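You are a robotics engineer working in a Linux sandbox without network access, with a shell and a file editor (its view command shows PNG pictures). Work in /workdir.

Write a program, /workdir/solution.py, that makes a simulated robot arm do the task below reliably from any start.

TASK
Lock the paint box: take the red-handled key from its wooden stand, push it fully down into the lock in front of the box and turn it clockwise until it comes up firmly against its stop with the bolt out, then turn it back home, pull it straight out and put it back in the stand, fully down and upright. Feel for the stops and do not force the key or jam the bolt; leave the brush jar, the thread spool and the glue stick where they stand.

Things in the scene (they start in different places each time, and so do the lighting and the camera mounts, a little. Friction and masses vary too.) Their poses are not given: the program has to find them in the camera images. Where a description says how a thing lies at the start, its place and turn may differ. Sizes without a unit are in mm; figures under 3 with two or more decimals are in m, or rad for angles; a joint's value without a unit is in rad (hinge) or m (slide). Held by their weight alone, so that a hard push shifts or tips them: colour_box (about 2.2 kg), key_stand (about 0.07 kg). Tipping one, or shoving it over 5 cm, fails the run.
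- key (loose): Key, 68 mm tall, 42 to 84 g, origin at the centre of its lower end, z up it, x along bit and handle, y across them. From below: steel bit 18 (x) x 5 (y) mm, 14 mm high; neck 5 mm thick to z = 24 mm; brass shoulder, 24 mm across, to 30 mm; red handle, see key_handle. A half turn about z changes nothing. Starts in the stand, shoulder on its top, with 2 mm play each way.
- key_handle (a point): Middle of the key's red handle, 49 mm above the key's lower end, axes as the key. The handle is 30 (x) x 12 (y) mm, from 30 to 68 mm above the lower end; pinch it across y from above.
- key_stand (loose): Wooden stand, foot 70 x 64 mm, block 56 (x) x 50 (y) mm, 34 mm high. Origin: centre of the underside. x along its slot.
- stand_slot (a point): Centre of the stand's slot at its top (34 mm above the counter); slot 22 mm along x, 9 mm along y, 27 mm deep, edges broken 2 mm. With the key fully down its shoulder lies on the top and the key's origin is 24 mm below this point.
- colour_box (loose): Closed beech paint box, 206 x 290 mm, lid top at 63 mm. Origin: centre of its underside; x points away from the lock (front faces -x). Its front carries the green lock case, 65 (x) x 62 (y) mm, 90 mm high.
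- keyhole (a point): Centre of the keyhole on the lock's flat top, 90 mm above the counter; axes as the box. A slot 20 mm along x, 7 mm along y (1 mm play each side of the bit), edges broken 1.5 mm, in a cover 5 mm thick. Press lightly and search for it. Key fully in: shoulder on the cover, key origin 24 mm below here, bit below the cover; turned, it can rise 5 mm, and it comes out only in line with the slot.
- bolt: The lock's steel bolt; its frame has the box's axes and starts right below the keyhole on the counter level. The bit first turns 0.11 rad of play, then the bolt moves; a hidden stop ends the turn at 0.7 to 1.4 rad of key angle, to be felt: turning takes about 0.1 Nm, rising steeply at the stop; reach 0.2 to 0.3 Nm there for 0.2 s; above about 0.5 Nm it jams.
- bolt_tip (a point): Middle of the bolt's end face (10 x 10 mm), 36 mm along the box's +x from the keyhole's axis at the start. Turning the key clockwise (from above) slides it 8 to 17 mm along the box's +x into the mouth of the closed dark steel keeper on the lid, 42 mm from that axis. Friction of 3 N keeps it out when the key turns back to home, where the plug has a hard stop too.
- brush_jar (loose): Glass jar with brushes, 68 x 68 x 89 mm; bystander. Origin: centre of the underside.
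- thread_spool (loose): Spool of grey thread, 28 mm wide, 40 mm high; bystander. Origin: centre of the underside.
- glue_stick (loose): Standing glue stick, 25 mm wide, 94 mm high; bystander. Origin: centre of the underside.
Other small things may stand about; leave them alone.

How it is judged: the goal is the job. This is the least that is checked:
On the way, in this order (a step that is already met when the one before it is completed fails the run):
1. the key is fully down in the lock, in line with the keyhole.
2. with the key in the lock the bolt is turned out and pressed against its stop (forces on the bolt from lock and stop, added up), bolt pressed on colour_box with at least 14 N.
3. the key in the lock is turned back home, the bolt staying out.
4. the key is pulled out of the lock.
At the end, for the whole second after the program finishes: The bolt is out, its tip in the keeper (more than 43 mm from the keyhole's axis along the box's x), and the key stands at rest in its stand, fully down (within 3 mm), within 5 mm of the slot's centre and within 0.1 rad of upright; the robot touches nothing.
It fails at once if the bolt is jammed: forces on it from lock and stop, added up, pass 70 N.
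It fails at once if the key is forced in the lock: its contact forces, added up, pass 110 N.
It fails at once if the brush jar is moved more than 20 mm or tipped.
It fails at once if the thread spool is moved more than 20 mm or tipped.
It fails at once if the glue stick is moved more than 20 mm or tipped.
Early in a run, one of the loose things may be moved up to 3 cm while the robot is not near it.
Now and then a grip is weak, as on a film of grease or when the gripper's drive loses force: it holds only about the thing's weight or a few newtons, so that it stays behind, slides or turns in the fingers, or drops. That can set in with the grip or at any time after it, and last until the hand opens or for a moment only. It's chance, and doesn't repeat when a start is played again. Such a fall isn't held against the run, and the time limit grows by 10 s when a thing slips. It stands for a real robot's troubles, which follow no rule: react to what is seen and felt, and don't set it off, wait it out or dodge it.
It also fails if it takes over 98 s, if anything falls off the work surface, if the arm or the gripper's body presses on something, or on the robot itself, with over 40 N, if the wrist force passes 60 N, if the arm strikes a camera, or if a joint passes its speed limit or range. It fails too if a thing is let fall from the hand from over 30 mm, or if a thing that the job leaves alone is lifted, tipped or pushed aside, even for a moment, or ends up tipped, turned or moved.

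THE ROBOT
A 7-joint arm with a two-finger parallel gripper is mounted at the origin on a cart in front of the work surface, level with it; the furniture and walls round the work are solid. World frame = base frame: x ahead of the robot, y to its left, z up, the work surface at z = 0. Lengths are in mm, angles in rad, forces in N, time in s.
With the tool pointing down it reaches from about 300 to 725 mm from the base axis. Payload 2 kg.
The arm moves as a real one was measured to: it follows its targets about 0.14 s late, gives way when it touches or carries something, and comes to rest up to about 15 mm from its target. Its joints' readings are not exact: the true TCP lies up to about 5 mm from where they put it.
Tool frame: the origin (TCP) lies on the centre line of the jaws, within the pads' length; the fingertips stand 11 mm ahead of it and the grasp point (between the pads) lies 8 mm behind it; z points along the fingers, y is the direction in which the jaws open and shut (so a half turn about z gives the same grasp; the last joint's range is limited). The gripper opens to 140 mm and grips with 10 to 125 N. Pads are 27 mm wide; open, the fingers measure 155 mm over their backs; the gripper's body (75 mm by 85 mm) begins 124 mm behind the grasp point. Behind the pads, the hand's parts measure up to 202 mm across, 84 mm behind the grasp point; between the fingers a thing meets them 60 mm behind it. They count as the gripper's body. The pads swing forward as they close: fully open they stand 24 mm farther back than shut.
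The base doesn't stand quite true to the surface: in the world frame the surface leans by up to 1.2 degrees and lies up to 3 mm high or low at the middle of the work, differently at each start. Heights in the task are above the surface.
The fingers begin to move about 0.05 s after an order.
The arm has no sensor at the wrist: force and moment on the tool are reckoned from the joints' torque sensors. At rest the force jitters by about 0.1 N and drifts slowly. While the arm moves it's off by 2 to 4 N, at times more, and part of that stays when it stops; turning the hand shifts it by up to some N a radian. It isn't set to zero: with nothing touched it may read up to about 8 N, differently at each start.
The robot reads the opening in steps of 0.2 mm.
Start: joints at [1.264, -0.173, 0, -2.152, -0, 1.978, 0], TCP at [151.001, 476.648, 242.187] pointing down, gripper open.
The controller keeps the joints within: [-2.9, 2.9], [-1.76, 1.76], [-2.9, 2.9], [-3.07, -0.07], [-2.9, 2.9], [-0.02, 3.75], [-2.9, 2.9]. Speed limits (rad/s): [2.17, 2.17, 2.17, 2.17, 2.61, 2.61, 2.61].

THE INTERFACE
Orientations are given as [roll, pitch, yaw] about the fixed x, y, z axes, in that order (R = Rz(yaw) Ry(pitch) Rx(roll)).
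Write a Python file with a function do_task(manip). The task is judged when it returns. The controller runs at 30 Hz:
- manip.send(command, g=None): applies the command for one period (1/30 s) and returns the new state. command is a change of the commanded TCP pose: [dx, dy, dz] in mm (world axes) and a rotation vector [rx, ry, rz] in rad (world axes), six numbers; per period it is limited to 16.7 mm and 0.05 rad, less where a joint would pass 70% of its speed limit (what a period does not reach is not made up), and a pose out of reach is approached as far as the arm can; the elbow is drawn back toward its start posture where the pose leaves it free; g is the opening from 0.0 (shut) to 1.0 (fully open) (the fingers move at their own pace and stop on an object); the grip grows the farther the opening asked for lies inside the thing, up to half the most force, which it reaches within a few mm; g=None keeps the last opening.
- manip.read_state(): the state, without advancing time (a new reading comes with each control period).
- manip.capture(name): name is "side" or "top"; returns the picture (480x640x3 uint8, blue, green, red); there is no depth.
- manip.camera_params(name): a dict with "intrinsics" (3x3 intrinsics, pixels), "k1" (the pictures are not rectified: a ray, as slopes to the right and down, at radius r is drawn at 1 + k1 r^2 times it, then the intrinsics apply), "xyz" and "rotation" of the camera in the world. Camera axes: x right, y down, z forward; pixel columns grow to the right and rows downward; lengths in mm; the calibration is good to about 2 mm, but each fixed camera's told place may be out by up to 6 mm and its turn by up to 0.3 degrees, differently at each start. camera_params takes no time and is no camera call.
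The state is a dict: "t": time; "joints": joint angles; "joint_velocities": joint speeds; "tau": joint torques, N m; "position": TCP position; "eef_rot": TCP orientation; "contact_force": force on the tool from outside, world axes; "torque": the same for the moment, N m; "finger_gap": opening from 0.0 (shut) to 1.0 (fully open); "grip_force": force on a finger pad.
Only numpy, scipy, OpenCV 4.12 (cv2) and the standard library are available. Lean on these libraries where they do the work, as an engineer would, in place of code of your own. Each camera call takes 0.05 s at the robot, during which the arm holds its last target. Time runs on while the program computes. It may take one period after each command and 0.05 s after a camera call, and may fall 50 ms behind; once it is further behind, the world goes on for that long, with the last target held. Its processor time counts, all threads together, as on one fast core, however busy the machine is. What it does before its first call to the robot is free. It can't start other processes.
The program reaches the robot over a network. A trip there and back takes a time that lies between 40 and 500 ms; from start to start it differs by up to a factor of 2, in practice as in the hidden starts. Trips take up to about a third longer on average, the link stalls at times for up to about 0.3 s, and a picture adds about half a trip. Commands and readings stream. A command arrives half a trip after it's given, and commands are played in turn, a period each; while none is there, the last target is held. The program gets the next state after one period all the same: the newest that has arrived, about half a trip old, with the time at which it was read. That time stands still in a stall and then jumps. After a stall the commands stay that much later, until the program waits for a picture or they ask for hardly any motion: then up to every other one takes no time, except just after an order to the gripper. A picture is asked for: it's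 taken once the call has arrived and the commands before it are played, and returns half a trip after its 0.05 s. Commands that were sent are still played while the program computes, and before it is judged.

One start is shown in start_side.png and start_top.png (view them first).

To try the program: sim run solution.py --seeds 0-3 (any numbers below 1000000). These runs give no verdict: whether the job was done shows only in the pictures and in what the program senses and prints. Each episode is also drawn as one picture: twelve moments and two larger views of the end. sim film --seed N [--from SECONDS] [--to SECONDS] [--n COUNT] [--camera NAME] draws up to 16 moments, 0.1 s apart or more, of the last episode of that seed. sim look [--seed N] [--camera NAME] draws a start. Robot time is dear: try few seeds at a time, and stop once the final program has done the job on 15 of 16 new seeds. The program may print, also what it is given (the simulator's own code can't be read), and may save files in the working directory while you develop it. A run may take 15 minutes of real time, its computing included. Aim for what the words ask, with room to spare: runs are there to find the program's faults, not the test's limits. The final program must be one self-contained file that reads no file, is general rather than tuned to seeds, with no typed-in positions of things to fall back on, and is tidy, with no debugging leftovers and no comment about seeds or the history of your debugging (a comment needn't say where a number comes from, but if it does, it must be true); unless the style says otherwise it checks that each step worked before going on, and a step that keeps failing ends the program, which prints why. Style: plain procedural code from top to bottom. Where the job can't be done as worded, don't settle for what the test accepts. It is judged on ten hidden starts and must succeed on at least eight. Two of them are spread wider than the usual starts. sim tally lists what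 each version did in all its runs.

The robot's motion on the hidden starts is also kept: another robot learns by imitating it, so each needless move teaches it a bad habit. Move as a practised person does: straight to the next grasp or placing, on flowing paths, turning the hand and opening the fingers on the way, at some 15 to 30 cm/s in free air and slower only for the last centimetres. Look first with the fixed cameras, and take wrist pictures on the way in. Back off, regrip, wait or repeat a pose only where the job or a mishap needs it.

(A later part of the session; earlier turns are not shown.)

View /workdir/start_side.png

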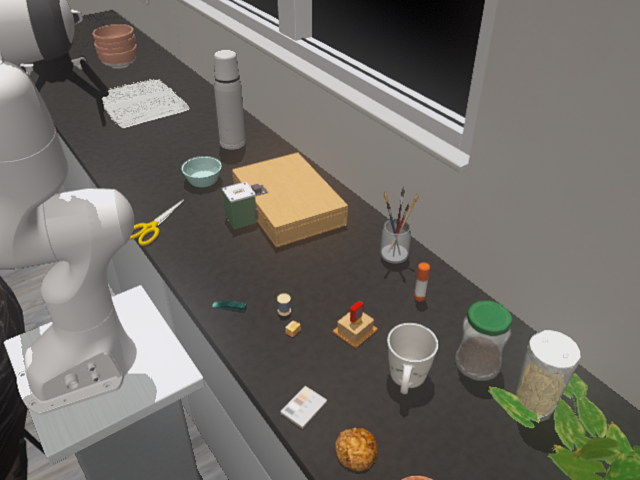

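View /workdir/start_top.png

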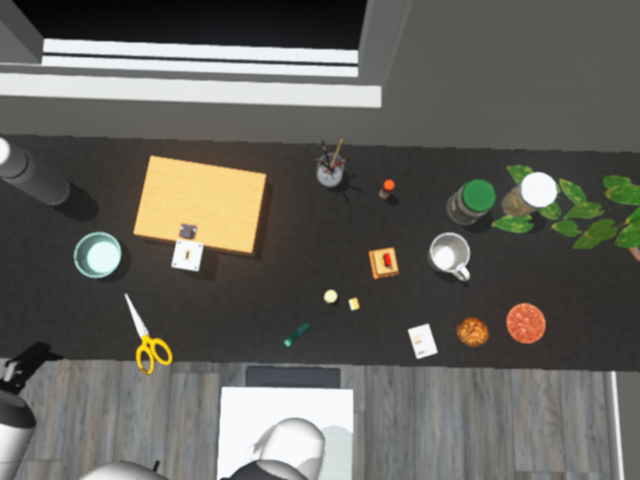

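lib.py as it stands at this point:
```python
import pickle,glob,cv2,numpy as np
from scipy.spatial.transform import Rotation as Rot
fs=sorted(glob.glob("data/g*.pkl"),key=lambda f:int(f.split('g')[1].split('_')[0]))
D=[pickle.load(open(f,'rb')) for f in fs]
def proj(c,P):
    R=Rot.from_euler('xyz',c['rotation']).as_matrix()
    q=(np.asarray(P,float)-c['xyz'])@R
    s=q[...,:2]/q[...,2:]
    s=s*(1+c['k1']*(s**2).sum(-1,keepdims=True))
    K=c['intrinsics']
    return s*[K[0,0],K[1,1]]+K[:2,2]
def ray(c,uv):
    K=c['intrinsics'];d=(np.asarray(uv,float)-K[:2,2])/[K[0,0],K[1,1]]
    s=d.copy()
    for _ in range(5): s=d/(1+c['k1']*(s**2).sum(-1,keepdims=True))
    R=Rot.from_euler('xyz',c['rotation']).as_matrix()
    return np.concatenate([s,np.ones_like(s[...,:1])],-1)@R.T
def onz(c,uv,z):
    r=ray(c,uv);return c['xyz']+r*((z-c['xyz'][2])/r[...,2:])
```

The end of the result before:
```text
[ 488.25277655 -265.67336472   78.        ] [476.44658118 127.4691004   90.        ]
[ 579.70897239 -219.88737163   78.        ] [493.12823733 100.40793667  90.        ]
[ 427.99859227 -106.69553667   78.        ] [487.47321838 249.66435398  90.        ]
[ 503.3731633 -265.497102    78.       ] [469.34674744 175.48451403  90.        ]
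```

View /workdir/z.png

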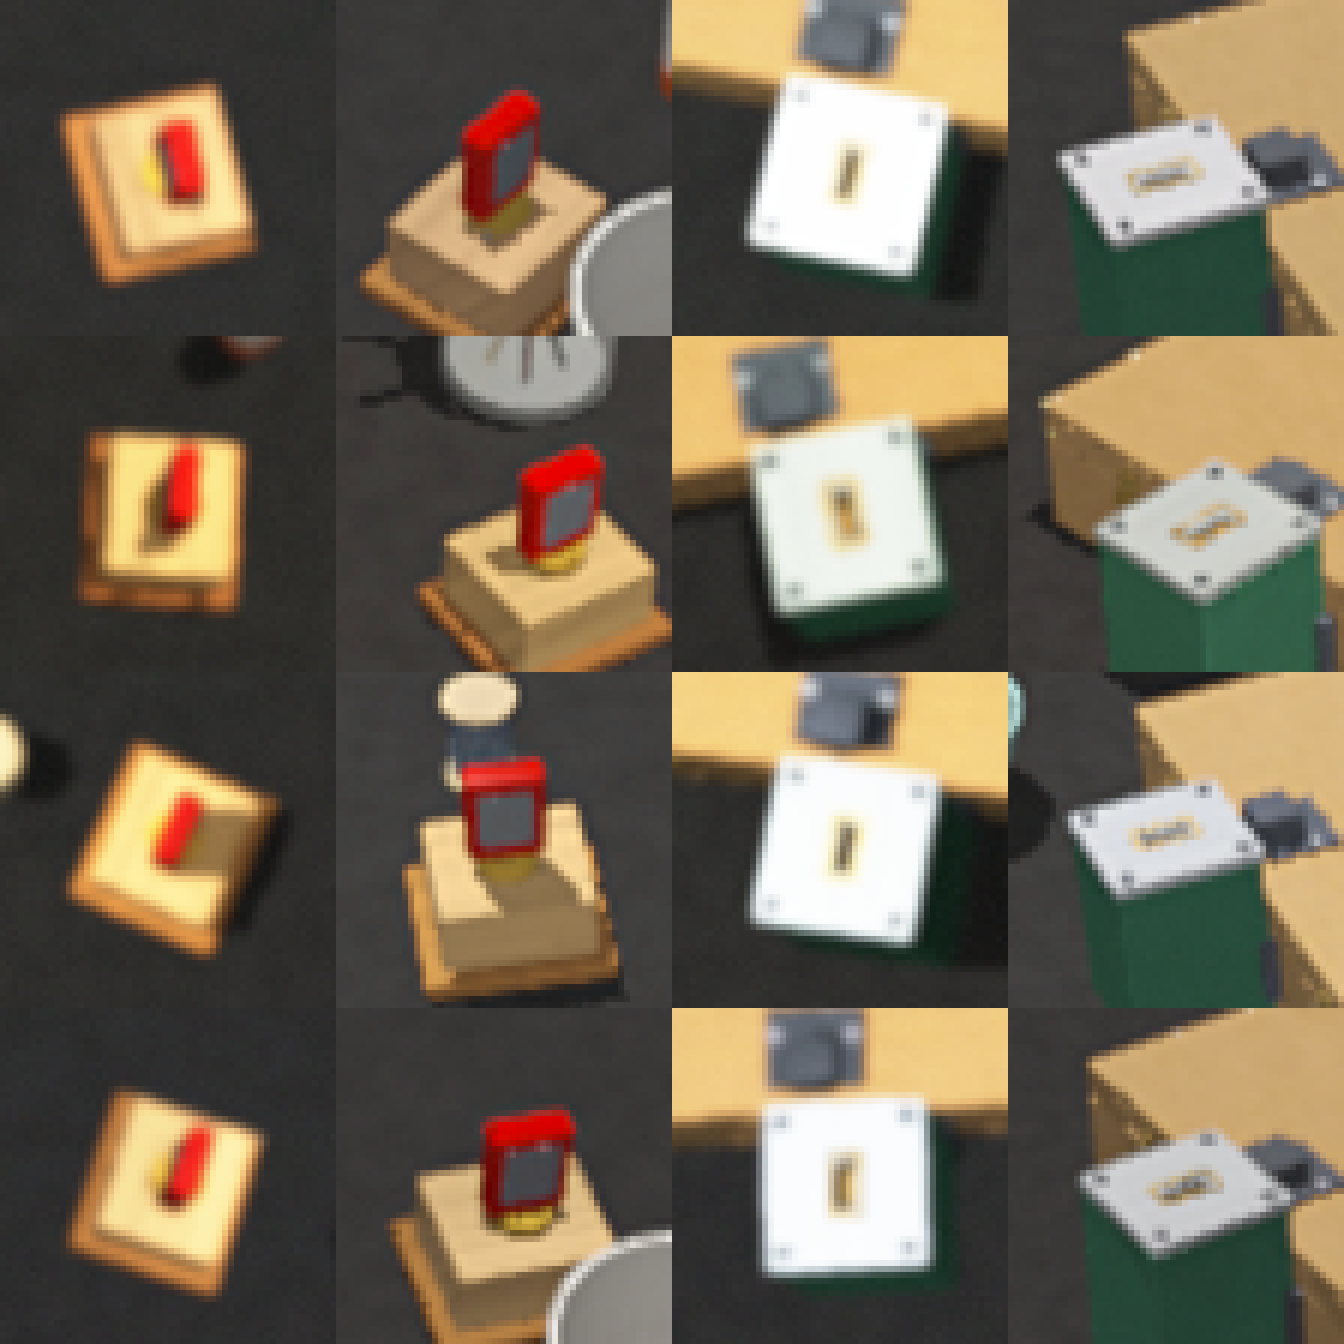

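```bash
cd /workdir; cat > exp1.py <<'E'
import numpy as np, cv2, pickle, os
from scipy.spatial.transform import Rotation as Rot
def ray(c,uv):
    K=c['intrinsics'];d=(np.asarray(uv,float)-K[:2,2])/[K[0,0],K[1,1]]
    s=d.copy()
    for _ in range(5): s=d/(1+c['k1']*(s**2).sum(-1,keepdims=True))
    R=Rot.from_euler('xyz',c['rotation']).as_matrix()
    return np.concatenate([s,np.ones_like(s[...,:1])],-1)@R.T
def onz(c,uv,z):
    r=ray(c,uv);return c['xyz']+r*((z-c['xyz'][2])/r[...,2:])
def do_task(m):
    log=[];pics=[]
    cams={c:m.camera_params(c) for c in('top','side')}
    def snap(tag):
        pics.append((tag,m.capture('top'),m.capture('side'),m.read_state()))
    snap('start')
    im=pics[0][1].astype(int); b,g,r=im[...,0],im[...,1],im[...,2]
    k=((r>120)&(g<0.22*r)).astype(np.uint8)
    n,l,st,ce=cv2.connectedComponentsWithStats(k); k=1+np.argmax(st[1:,4]); K=onz(cams['top'],ce[k],72)
    w=(im.min(-1)>200).astype(np.uint8); w[:, :150]=0;w[:,300:]=0;w[:200]=0;w[330:]=0
    n,l,st,ce=cv2.connectedComponentsWithStats(w); k=1+np.argmax(st[1:,4]); L=onz(cams['top'],ce[k],90)
    s=m.read_state()
    cmd=np.r_[s['position'],s['eef_rot'][2]]
    def go(p,T,g=None,hold=0.0):
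        nonlocal cmd
        a=cmd.copy();N=int(T*30)
        for i in range(1,N+1+int(hold*30)):
            u=min(1,i/N);u=u**3*(10-15*u+6*u*u)
            t=a+(np.array(p)-a)*u;d=t-cmd;cmd=t
            s=m.send([*d[:3],0,0,d[3]],g);log.append((cmd.copy(),s))
        print(np.round(cmd,3),'err',np.round(s['position']-cmd[:3],2),np.round(s['eef_rot'],4),'F',np.round(s['contact_force'],2),np.round(s['torque'],3),s['finger_gap']*140,s['grip_force'])
        return s
    s=go([K[0],K[1],130,0],3.5,0.33,1.0);snap('above')
    e=s['position']-cmd[:3]
    s=go([K[0]-e[0],K[1]-e[1],64-e[2],0],1.2,None,1.0);snap('down')
    s=go(cmd,0.1,0.0,1.0);snap('grip')
    s=go(cmd+[0,0,110,0],1.2,None,.5);snap('lift')
    s=go([L[0],L[1],175,0],2.2,None,1);snap('lock')
    for ax in range(3):
        d=np.zeros(4);d[ax]=12
        go(cmd+d,1.5,None,.3);go(cmd-2*d,3,None,.3);go(cmd+d,1.5,None,.3)
    go(cmd+[0,0,0,-1.3],3,None,.5);snap('turn');go(cmd+[0,0,0,1.3],3,None,.5)
    pickle.dump((log,pics,cams,K,L),open('/workdir/data/e1.pkl','wb'))
E
sim run exp1.py --seeds 0
cat > p.py <<'E'
from lib import *
import matplotlib; matplotlib.use('Agg'); import matplotlib.pyplot as plt
E
python3 p.py
```

```text
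seed 0: ran (44.37 s)
  peaks (forces smoothed over 0.04 s; joint_speed as a share of its limit): {'wrist_N': 3.88, 'joint_speed': 0.39}
  printed:
    [ 489.019 -266.619  130.       0.   ] err [-1.09  3.85 -3.71] [ 3.1389e+00 -5.0000e-03 -3.0000e-04] F [ 6.69 -2.67 -6.39] [-0.684 -0.959 -0.344] 46.19 0.0
    [ 490.112 -270.468   67.709    0.   ] err [-0.03  3.3  -1.71] [-3.1384  0.0087 -0.0041] F [ 7.97 -2.16 -6.23] [-0.593 -1.199 -0.407] 46.19 0.0
    [ 490.112 -270.468   67.709    0.   ] err [ 1.    4.12 -1.96] [-3.1315e+00  3.6000e-03 -2.2000e-03] F [ 7.7  -1.73 -2.34] [-0.551 -1.006 -0.434] 9.145 62.30035185813904
    [ 490.112 -270.468  177.709    0.   ] err [ 3.75  4.45 -6.93] [-3.1292 -0.0088  0.0146] F [ 7.82 -2.04 -6.05] [-0.591 -1.152 -0.403] 9.145 61.82516813278198
    [476.433 127.472 175.      0.   ] err [-3.9  -3.03 -3.05] [3.1404 0.0082 0.0149] F [ 6.02 -3.03 -6.06] [-0.713 -0.91  -0.32 ] 9.145 61.8130624294281
    [488.433 127.472 175.      0.   ] err [-7.6  -0.07 -2.81] [-3.1279  0.0083  0.0107] F [ 5.97 -2.29 -6.4 ] [-0.653 -0.885 -0.324] 9.145 61.804683208465576
    [464.433 127.472 175.      0.   ] err [ 4.65  3.62 -6.48] [-3.1287  0.0185  0.0111] F [ 7.87 -2.53 -6.7 ] [-0.695 -1.243 -0.413] 9.145 61.82262182235718
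    [476.433 127.472 175.      0.   ] err [-5.36  0.74 -6.  ] [-3.1293  0.015   0.0077] F [ 7.65 -1.78 -6.63] [-0.555 -1.201 -0.395] 9.145 61.827964782714844
    [476.433 139.472 175.      0.   ] err [-6.4  -0.5  -4.21] [-3.1284  0.0114  0.0107] F [ 7.78 -2.5  -6.55] [-0.71  -1.199 -0.418] 9.145 61.8234121799469
    [476.433 115.472 175.      0.   ] err [-1.49  5.59 -4.2 ] [-3.132   0.0104 -0.0147] F [ 6.94 -3.3  -5.69] [-0.776 -1.068 -0.371] 9.145 61.84382915496826
    [476.433 127.472 175.      0.   ] err [-2.89 -1.05 -4.2 ] [-3.1335e+00  9.9000e-03 -2.8000e-03] F [ 7.29 -3.42 -5.86] [-0.784 -1.117 -0.393] 9.145 61.82983160018921
    [476.433 127.472 187.      0.   ] err [ 1.44  0.12 -9.42] [-3.1319e+00  4.1000e-03 -2.7000e-03] F [ 7.61 -2.54 -6.27] [-0.667 -1.14  -0.391] 9.145 61.822922229766846
    [476.433 127.472 163.      0.   ] err [-1.94 -0.78  0.64] [-3.134e+00  1.140e-02 -2.900e-03] F [ 7.02 -2.5  -4.83] [-0.586 -1.094 -0.365] 9.145 61.825740337371826
    [476.433 127.472 175.      0.   ] err [ 0.42 -0.06 -9.12] [-3.1327e+00  6.6000e-03 -2.6000e-03] F [ 6.77 -3.22 -5.45] [-0.752 -1.032 -0.375] 9.145 61.824742555618286
    [476.433 127.472 175.     -1.3  ] err [-0.31  2.61 -9.15] [ 3.1376  0.007  -1.2828] F [  4.68 -11.16  -6.59] [-1.771 -0.471 -0.538] 9.145 61.89150094985962
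    [476.433 127.472 175.      0.   ] err [-0.26  2.45 -9.12] [-3.1319  0.007  -0.0176] F [ 8.39 -3.22 -7.  ] [-0.827 -1.269 -0.439] 9.145 61.76162838935852
seed 0 drawn, picture: /workdir/pics/film_15_0.png
1 run
Traceback (most recent call last):
  File "/workdir/p.py", line 2, in <module>
    import matplotlib; matplotlib.use('Agg'); import matplotlib.pyplot as plt
    ^^^^^^^^^^^^^^^^^
ModuleNotFoundError: No module named 'matplotlib'
```

```bash
cd /workdir; cat >> lib.py <<'E'
def plot(name,t,panels,W=1500,H=170):
    ims=[];t=np.asarray(t)
    cols=[(0,0,220),(0,150,0),(220,0,0),(0,0,0),(200,0,200),(0,160,200)]
    for title,Y in panels:
        Y=np.asarray(Y,float).reshape(len(t),-1);im=np.full((H,W,3),255,np.uint8)
        lo,hi=np.nanmin(Y),np.nanmax(Y)+1e-9
        X=60+(t-t[0])/(t[-1]-t[0])*(W-70)
        step=10**np.floor(np.log10((hi-lo)/2.5)); step*= 5 if (hi-lo)/step>16 else 2 if (hi-lo)/step>8 else 1
        f=lambda y:H-14-(y-lo)/(hi-lo)*(H-22)
        for v in np.arange(np.ceil(lo/step)*step,hi,step):
            cv2.line(im,(60,int(f(v))),(W,int(f(v))),(225,)*3);cv2.putText(im,'%.4g'%round(v,6),(2,int(f(v))+4),0,.38,(0,0,0))
        for s in np.arange(np.ceil(t[0]),t[-1],1 if t[-1]-t[0]<50 else 2):
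            x=int(np.interp(s,t,X));cv2.line(im,(x,0),(x,H-12),(225,)*3);cv2.putText(im,'%d'%s,(x-5,H-2),0,.35,(0,0,0))
        for k in range(Y.shape[1]):
            cv2.polylines(im,[(np.c_[X,f(Y[:,k])]*8).astype(np.int32)],False,cols[k%6],1,cv2.LINE_AA,3)
        cv2.putText(im,title,(70,14),0,.5,(0,0,0));ims.append(im)
    cv2.imwrite(name,np.vstack(ims))
E
cat > p.py <<'E'
from lib import *
log,pics,cams,K,L=pickle.load(open('data/e1.pkl','rb'))
t=np.array([s['t'] for c,s in log]);C=np.array([c for c,s in log]);g=lambda k:np.array([s[k] for c,s in log])
P=g('position');m=t>13
plot('p.png',t[m],[('x',np.c_[C[m,0],P[m,0]]),('y',np.c_[C[m,1],P[m,1]]),('z',np.c_[C[m,2],P[m,2]]),('yawerr',(g('eef_rot')[:,2]-C[:,3])[m]),('F',g('contact_force')[m]),('Tz',np.c_[g('torque')[m,2],-g('tau')[m,6]]),('q',(g('joints')-g('joints')[m][100])[m][:,:6].clip(-.06,.06))])
rows=[]
for tag,top,side,s in pics[1:]:
    row=[]
    for c,im in(('top',top),('side',side)):
        u,v=proj(cams[c],s['position']-[0,0,20]).astype(int)
        row.append(cv2.resize(im[v-45:v+45,u-45:u+45],None,fx=4,fy=4,interpolation=cv2.INTER_CUBIC))
    rows.append(np.hstack(row))
cv2.imwrite('z.png',np.vstack([np.hstack(rows[i:i+2]) for i in (0,2,4)]))
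cv2.imwrite('z2.png',np.hstack(pics[5][1:3]))
E
python3 p.py
```

View /workdir/p.png

View /workdir/z.png

View /workdir/z2.png

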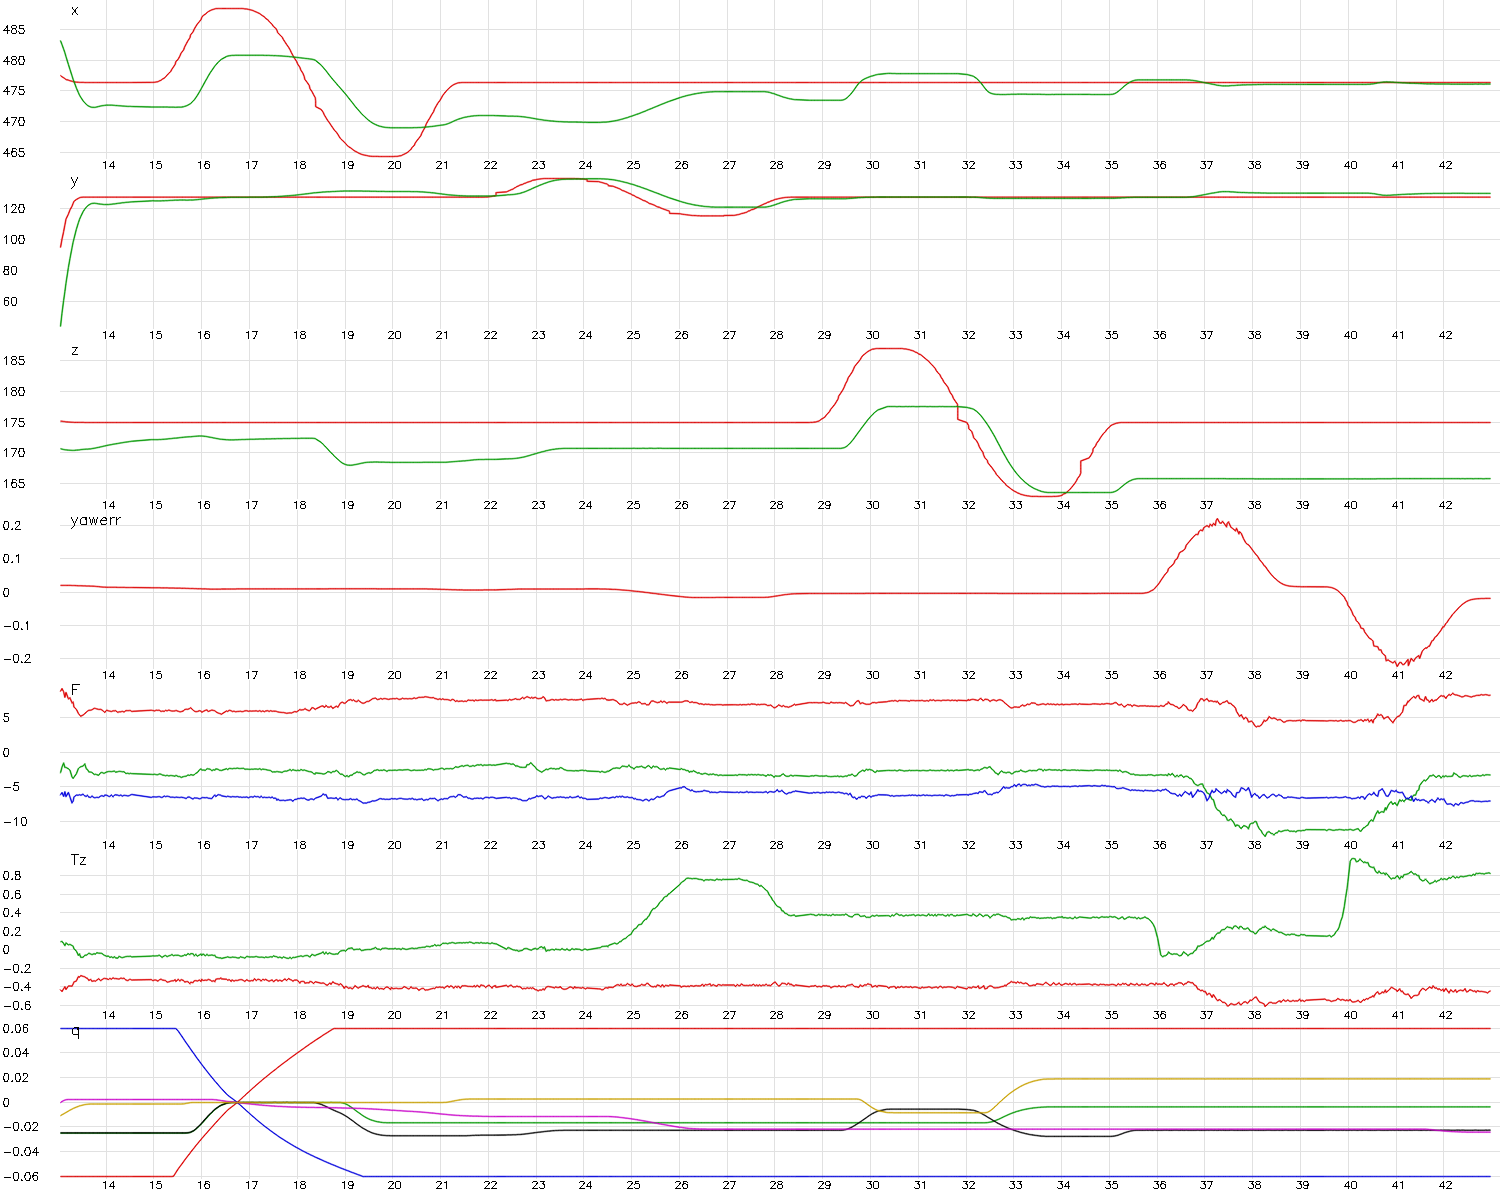

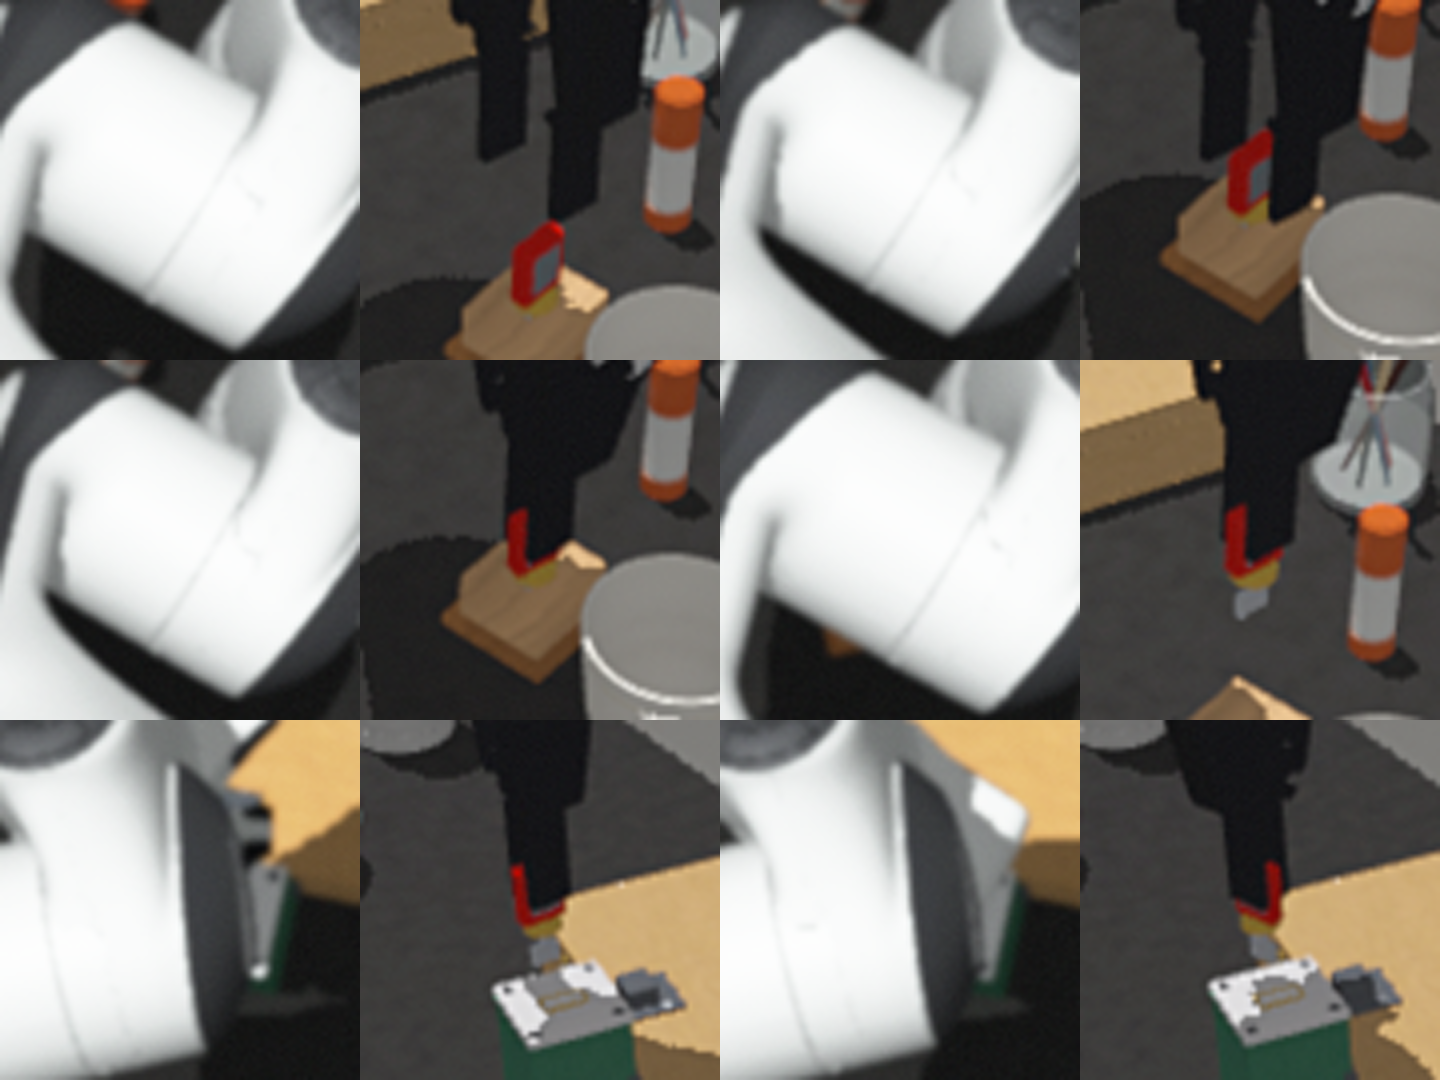

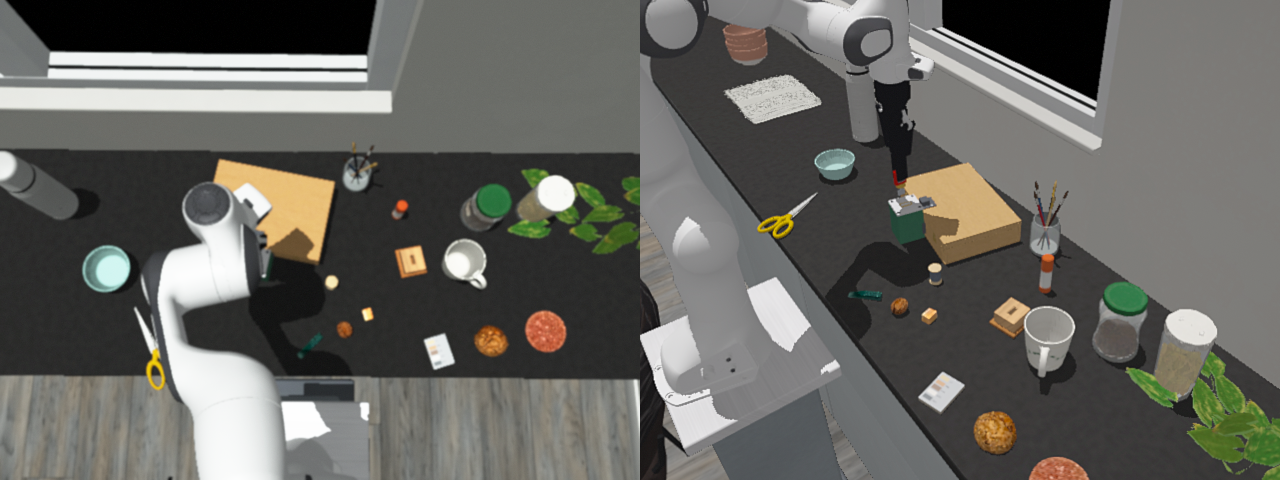

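```bash
cd /workdir; cat >> lib.py <<'E'
DH=[(0,.333,0),(0,0,-np.pi/2),(0,.316,np.pi/2),(.0825,0,np.pi/2),(-.0825,.384,-np.pi/2),(0,0,np.pi/2),(.088,0,np.pi/2)]
def frames(q):
    T=np.eye(4);o=[]
    for (a,d,al),th in zip(DH,q):
        ca,sa,c,s=np.cos(al),np.sin(al),np.cos(th),np.sin(th)
        T=T@np.array([[c,-s,0,a],[s*ca,c*ca,-sa,-sa*d],[s*sa,c*sa,ca,ca*d],[0,0,0,1]]);o.append(T)
    return o
def jac(q,p):
    F=frames(q);return np.array([np.r_[np.cross(T[:3,2],p-T[:3,3]),T[:3,2]] for T in F]).T
E
cat > id.py <<'E'
from lib import *
np.set_printoptions(precision=3,suppress=True,linewidth=160)
log,pics,cams,K,L=pickle.load(open('data/e1.pkl','rb'))
t=np.array([s['t'] for c,s in log]);C=np.array([c for c,s in log]);g=lambda k:np.array([s[k] for c,s in log])
Q=g('joints');P=g('position')/1e3;E=g('eef_rot');tau=g('tau')
for i in (0,300,900):
    T=frames(Q[i])[-1];print(np.linalg.inv(T)@np.r_[P[i],1],Rot.from_matrix(T[:3,:3].T@Rot.from_euler('xyz',E[i]).as_matrix()).as_rotvec())
e=np.c_[C[:,:3]/1e3-P,(Rot.from_euler('xyz',np.c_[np.full(len(C),np.pi),0*C[:,0],C[:,3]])*Rot.from_euler('xyz',E).inv()).as_rotvec()]
J=np.array([jac(q,p) for q,p in zip(Q,P)])
eq=np.array([np.linalg.pinv(j)@x for j,x in zip(J,e)])
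W=np.c_[g('contact_force'),g('torque')]
tc=tau+np.einsum('nij,ni->nj',J,W)
m=(t>14)&(t<36)
plot('p.png',t[m],[('q%d tau(r) eq*100(g) qd*30(b)'%(i+1),np.c_[tc[m,i]-tc[m,i].mean(),eq[m,i]*100,g('joint_velocities')[m,i]*30]) for i in range(7)])
print(Q[m][::60]); print(np.diff(t)[:60]); print(np.std(np.diff(Q[(t>30.6)&(t<30.9)],axis=0),axis=0))
E
python3 id.py
```

View /workdir/p.png

```text
[-0.   -0.    0.34  1.  ] [ 0. -0.  0.]
[ 0.   -0.    0.34  1.  ] [0. 0. 0.]
[-0.   -0.    0.34  1.  ] [ 0. -0. -0.]
[[-0.004 -0.141  0.254 -2.297  0.037  2.151  0.212]
 [ 0.119 -0.119  0.129 -2.275  0.036  2.152  0.217]
 [ 0.181 -0.116  0.073 -2.273  0.03   2.152  0.226]
 [ 0.218 -0.133  0.044 -2.3    0.027  2.152  0.235]
 [ 0.231 -0.133  0.027 -2.299  0.023  2.155  0.235]
 [ 0.252 -0.133  0.026 -2.295  0.023  2.155  0.255]
 [ 0.252 -0.133 -0.007 -2.295  0.013  2.155  0.253]
 [ 0.252 -0.133  0.002 -2.295  0.013  2.155  0.251]
 [ 0.252 -0.133  0.003 -2.278  0.013  2.144  0.251]
 [ 0.252 -0.133  0.003 -2.283  0.013  2.144  0.251]
 [ 0.252 -0.12   0.003 -2.3    0.013  2.172  0.251]]
[0.033 0.042 0.042 0.025 0.025 0.042 0.042 0.017 0.033 0.042 0.042 0.008 0.05  0.042 0.025 0.033 0.025 0.033 0.042 0.033 0.033 0.017 0.042 0.042 0.017 0.05
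 0.033 0.025 0.042 0.033 0.033 0.042 0.025 0.033 0.033 0.033 0.025 0.05  0.025 0.042 0.033 0.025 0.033 0.025 0.042 0.042 0.025 0.042 0.033 0.017 0.042 0.042
 0.033 0.025 0.033 0.025 0.042 0.042 0.033 0.033]
[0. 0. 0. 0. 0. 0. 0.]
```

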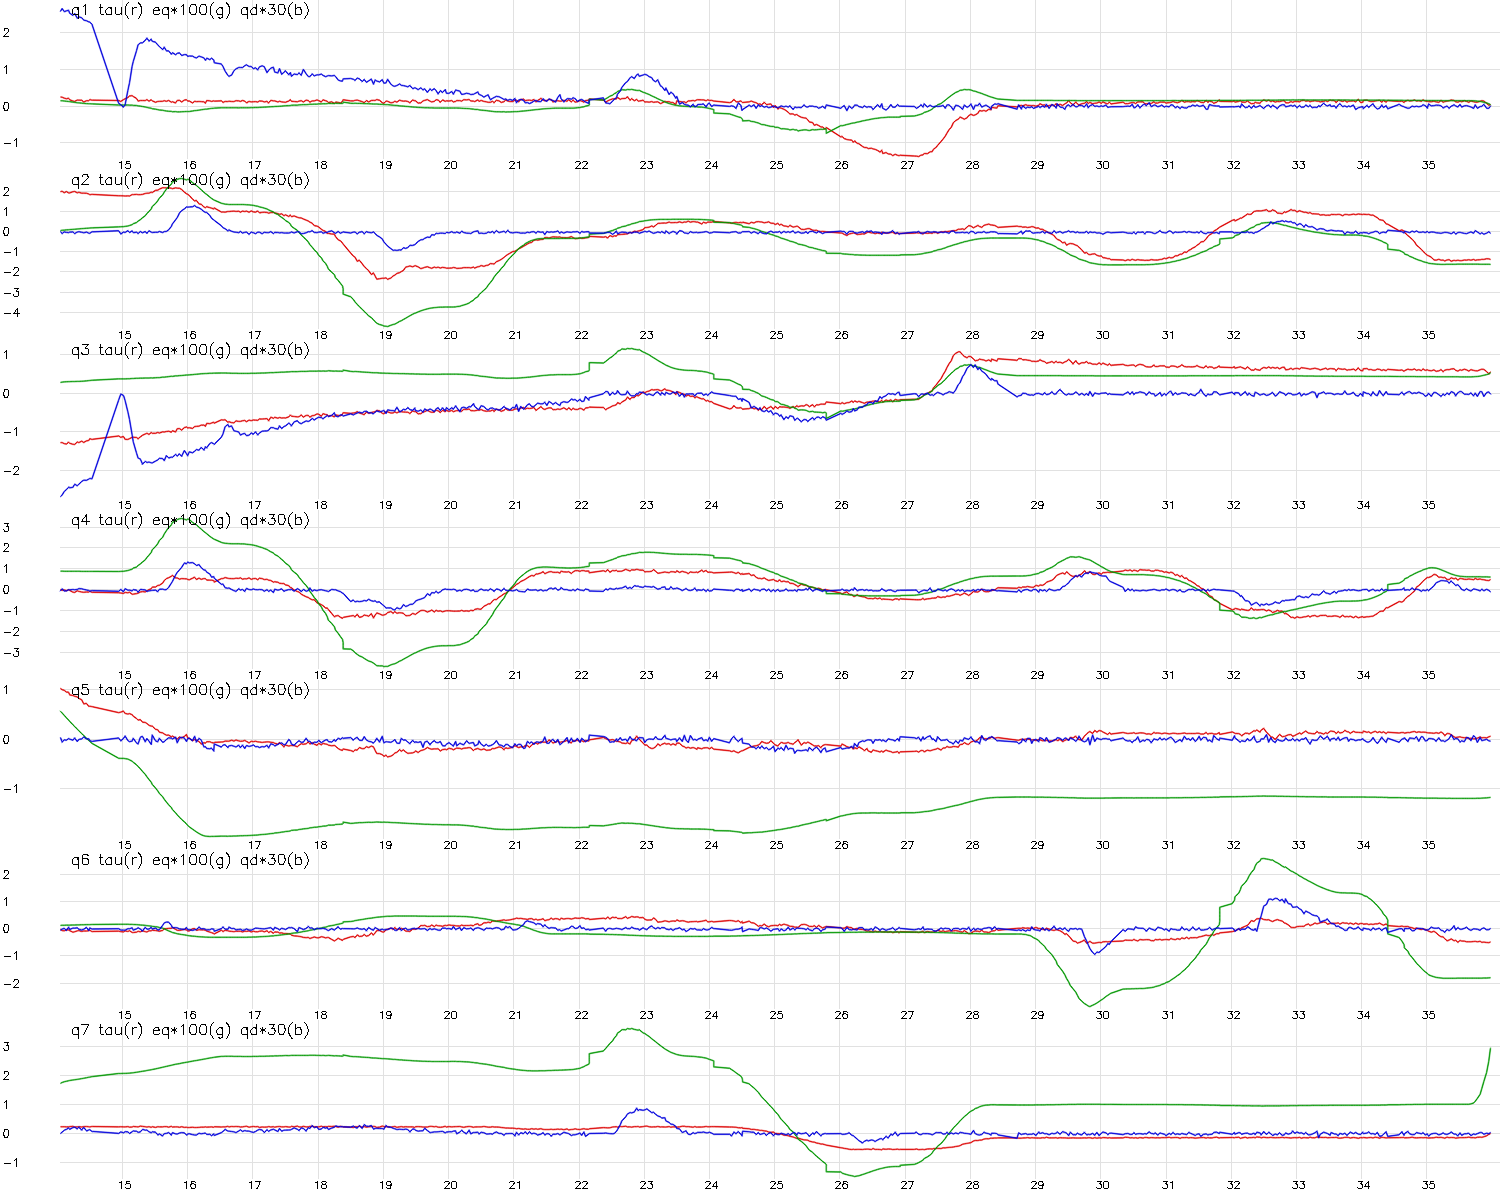

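```bash
cd /workdir; cat >> id.py <<'E'
from scipy.optimize import least_squares
V=g('joint_velocities')
# command at the time of the state
def err(delay):
    tt=t.copy()
    Cd=np.roll(C,delay,0)
    e=np.c_[Cd[:,:3]/1e3-P,(Rot.from_euler('xyz',np.c_[np.full(len(C),np.pi),0*C[:,0],Cd[:,3]])*Rot.from_euler('xyz',E).inv()).as_rotvec()]
    return np.array([np.linalg.pinv(j)@x for j,x in zip(J,e)])
m=(t>16.5)&(t<35.5)
Jf=np.array([jac(q,frames(q)[-1][:3,3]+.107*frames(q)[-1][:3,2]) for q in Q])
for dl in (1,2,3,4):
  eq=err(dl)
  print('delay',dl)
  for i in (1,3,5):
    A=np.c_[eq[m][:,[1,3,5]],V[m][:,[1,3,5]],Q[m][:,[1,3,5]],np.ones(m.sum())]
    x,r,*_=np.linalg.lstsq(A,tc[m,i],rcond=None);print(i,x[:6],np.sqrt(r/m.sum()))
i=600
for JJ in (J[i],Jf[i]):
  for kx in (400,750):
    print((np.diag([40,30,50,25,35,25,10])+JJ.T@np.diag([kx]*3+[15]*3)@JJ)[np.ix_([1,3,5],[1,3,5])])
E
python3 id.py | tail -28
```

```text
delay 1
1 [ 188.365 -138.195  -90.052  -12.136    4.786   -5.78 ] [0.186]
3 [-292.174  335.889  250.832    4.728  -19.185    0.277] [0.158]
5 [-113.971  124.843  128.846    4.141   -6.857   -6.041] [0.079]
delay 2
1 [ 229.867 -179.067 -128.313  -13.33     6.349   -4.761] [0.167]
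3 [-277.88   322.322  234.215    5.948  -19.09    -0.304] [0.143]
5 [-119.29   130.171  134.221    4.273   -6.906   -5.869] [0.079]
delay 3
1 [ 263.734 -212.388 -159.042  -14.297    7.646   -3.58 ] [0.149]
3 [-263.294  308.416  217.31     7.031  -18.621   -0.868] [0.13]
5 [-125.84   136.715  140.791    4.438   -6.983   -5.676] [0.08]
delay 4
1 [ 288.227 -236.431 -180.534  -15.004    8.633   -2.233] [0.134]
3 [-248.935  294.677  200.658    7.956  -17.755   -1.414] [0.119]
5 [-133.754  144.605  148.685    4.639   -7.089   -5.464] [0.081]
[[ 150.974 -134.463  -53.751]
 [-134.463  215.643   96.596]
 [ -53.751   96.596   89.301]]
[[ 243.701 -238.999  -87.66 ]
 [-238.999  369.331  167.996]
 [ -87.66   167.996  132.44 ]]
[[143.198 -96.457 -29.045]
 [-96.457 147.379  41.664]
 [-29.045  41.664  47.677]]
[[ 229.121 -167.737  -41.337]
 [-167.737  241.335   64.998]
 [ -41.337   64.998   54.395]]
```

```bash
cd /workdir; cat >> id.py <<'E'
print('-----')
# which point is the moment about?
m=(t>16.5)&(t<43)
for h in (0,.05,.1,.15,.2,.233,.28,.34):
    W2=W.copy(); W2[:,3:]+=np.cross([0,0,h],W[:,:3])
    tc2=tau+np.einsum('nij,ni->nj',J,W2)
    print(h,np.median(np.abs(np.diff(tc2[m],2,axis=0)),axis=0))
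print(np.median(np.abs(np.diff(tau[m],2,axis=0)),axis=0))
rest=(np.abs(C-np.roll(C,8,0)).max(1)<.2)&(np.abs(Q-np.roll(Q,3,0))[:,[1,3,5]].max(1)<2e-4)&(t>14)
eq=err(0)
for i in np.where(rest&~np.roll(rest,-1))[0]:
    print(round(t[i],1),eq[i,[1,3,5]]*100,Q[i,[1,3,5]],tau[i-3:i+1,[1,3,5]].mean(0),tc[i-3:i+1,[1,3,5]].mean(0),W[i,[0,2,4]])
E
python3 id.py | sed -n '/-----/,$p'
```

```text
-----
0 [0.036 0.044 0.035 0.052 0.027 0.034 0.013]
0.05 [0.036 0.044 0.035 0.047 0.025 0.03  0.013]
0.1 [0.036 0.041 0.035 0.044 0.021 0.026 0.013]
0.15 [0.036 0.04  0.035 0.041 0.018 0.022 0.013]
0.2 [0.036 0.039 0.036 0.039 0.015 0.019 0.013]
0.233 [0.036 0.038 0.036 0.04  0.014 0.018 0.013]
0.28 [0.036 0.038 0.037 0.038 0.014 0.018 0.013]
0.34 [0.036 0.041 0.037 0.038 0.016 0.018 0.013]
[0.032 0.035 0.029 0.035 0.014 0.021 0.009]
15.1 [0.319 0.937 0.174] [-0.141 -2.297  2.151] [-27.895  24.705   2.086] [-26.661  24.962   4.051] [ 6.157 -6.383 -0.919]
17.0 [ 1.361  2.176 -0.297] [-0.116 -2.273  2.152] [-28.916  25.313   2.053] [-27.438  25.643   4.055] [ 6.038 -6.528 -0.892]
20.2 [-3.687 -2.628  0.465] [-0.133 -2.3    2.152] [-31.274  22.69    1.387] [-30.263  24.088   4.262] [ 7.81  -6.617 -1.231]
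21.7 [-0.303  1.079 -0.177] [-0.133 -2.3    2.155] [-29.786  24.576   1.688] [-28.718  25.959   4.519] [ 7.634 -6.702 -1.178]
22.0 [-0.291  1.072 -0.177] [-0.133 -2.299  2.155] [-29.761  24.525   1.662] [-28.754  25.982   4.529] [ 7.654 -6.475 -1.185]
23.9 [ 0.644  1.704 -0.269] [-0.133 -2.295  2.155] [-29.054  24.675   1.693] [-27.987  25.973   4.415] [ 7.711 -6.292 -1.193]
26.9 [-1.133 -0.269 -0.112] [-0.133 -2.295  2.155] [-29.51   23.465   1.604] [-28.531  24.672   4.041] [ 6.968 -5.694 -1.072]
28.9 [-0.294  0.692 -0.218] [-0.133 -2.295  2.155] [-29.162  23.949   1.647] [-28.217  25.243   4.177] [ 7.297 -5.753 -1.109]
30.2 [-1.624  0.886 -2.362] [-0.133 -2.28   2.146] [-30.938  24.722   1.095] [-29.845  25.949   3.683] [ 7.331 -6.09  -1.118]
30.8 [-1.603  0.719 -2.152] [-0.133 -2.278  2.144] [-30.969  24.738   1.057] [-29.871  26.044   3.74 ] [ 7.541 -6.209 -1.128]
34.0 [-0.146 -0.511  1.286] [-0.12  -2.3    2.172] [-28.018  22.029   1.718] [-27.579  23.794   4.333] [ 7.042 -4.902 -1.094]
36.9 [-1.667  0.53  -1.689] [-0.12  -2.295  2.172] [-30.82   24.351   1.293] [-29.944  25.698   3.764] [ 7.816 -5.676 -1.099]
40.8 [-1.512  0.742 -1.92 ] [-0.12  -2.295  2.172] [-31.261  25.924   2.276] [-29.175  24.923   2.996] [ 5.152 -6.253 -0.558]
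43.0 [-1.579  0.654 -1.823] [-0.12  -2.295  2.172] [-31.461  24.53    1.115] [-30.192  25.983   4.038] [ 8.387 -7.    -1.269]
```

```bash
cd /workdir; cat >> id.py <<'E'
print('=====')
tc=tau+np.einsum('nij,ni->nj',Jf,W)
m=(t>16.5)&(t<35.5)
for dl in (2,3,4,5,6):
  eq=err(dl)
  for name,JJ in(('flange',Jf),('tcp',J)):
    rows=[];ys=[]
    ex=np.einsum('nij,nj->ni',JJ,eq);vx=np.einsum('nij,nj->ni',JJ,V)
    lin=np.einsum('nij,ni->nj',JJ[:,:3],ex[:,:3]);rot=np.einsum('nij,ni->nj',JJ[:,3:],ex[:,3:])
    for k,i in enumerate((1,3,5)):
        A=np.zeros((m.sum(),2+3*8));A[:,0]=lin[m,i];A[:,1]=rot[m,i]
        A[:,2+8*k:10+8*k]=np.c_[eq[m,i],V[m][:,[1,3,5]],Q[m][:,[1,3,5]],np.ones(m.sum())]
        rows.append(A);ys.append(tc[m,i])
    A=np.vstack(rows);y=np.concatenate(ys)
    x=np.linalg.lstsq(A,y,rcond=None)[0];print(dl,name,x[:2],x[2::8],np.std(A@x-y),x[2:].reshape(3,8)[:,1:4].ravel())
m=t>14
plot('p.png',t[m],[('q%d tau(r) qd*30(g)'%(i+1),np.c_[tc[m,i]-tc[m,i].mean(),(V[m,i]*30).clip(-1,1)]) for i in range(7)])
E
python3 id.py | sed -n '/=====/,$p'
```

View /workdir/p.png

```text
=====
2 flange [ 304.747 -249.05 ] [33.101 27.257 21.754] 0.09353067482474631 [ -9.66   -0.19   -5.754   4.05  -15.44    1.336   1.708   1.305  -3.028]
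2 tcp [ 221.802 -500.233] [51.192 17.902 16.106] 0.1187032044116003 [ -2.783 -11.088  -5.996  -9.347  -1.948   0.256  -0.642  -5.927  -8.618]
3 flange [ 317.869 -207.571] [33.375 26.998 22.37 ] 0.08094195048235367 [-10.707   1.34   -4.631   4.847 -14.725   0.705   1.751   0.622  -3.09 ]
3 tcp [ 226.774 -466.636] [52.213 17.717 16.275] 0.11396649348052633 [ -3.109 -10.477  -5.015  -9.198  -0.662  -0.106  -0.466  -6.384  -8.612]
4 flange [ 330.622 -168.981] [33.613 26.707 22.944] 0.07139358386478775 [-11.527   2.613  -3.346   5.486 -13.622   0.111   1.832  -0.041  -3.112]
4 tcp [ 231.279 -435.556] [53.164 17.53  16.409] 0.11220814594876827 [ -3.226 -10.061  -3.902  -9.153   0.915  -0.39   -0.255  -6.758  -8.535]
5 flange [ 342.863 -133.862] [33.814 26.382 23.472] 0.06662732865603674 [-12.093   3.601  -1.9     5.951 -12.112  -0.444   1.949  -0.669  -3.091]
5 tcp [ 235.266 -407.426] [54.036 17.342 16.513] 0.1136921440372915 [-3.118 -9.848 -2.659 -9.212  2.785 -0.593 -0.015 -7.039 -8.383]
6 flange [ 354.469 -102.784] [33.972 26.021 23.954] 0.06797826915906917 [-12.378   4.278  -0.295   6.233 -10.186  -0.957   2.101  -1.249  -3.024]
6 tcp [ 238.702 -382.661] [54.817 17.15  16.591] 0.11837482810480604 [-2.774 -9.845 -1.287 -9.375  4.94  -0.713  0.252 -7.214 -8.156]
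```

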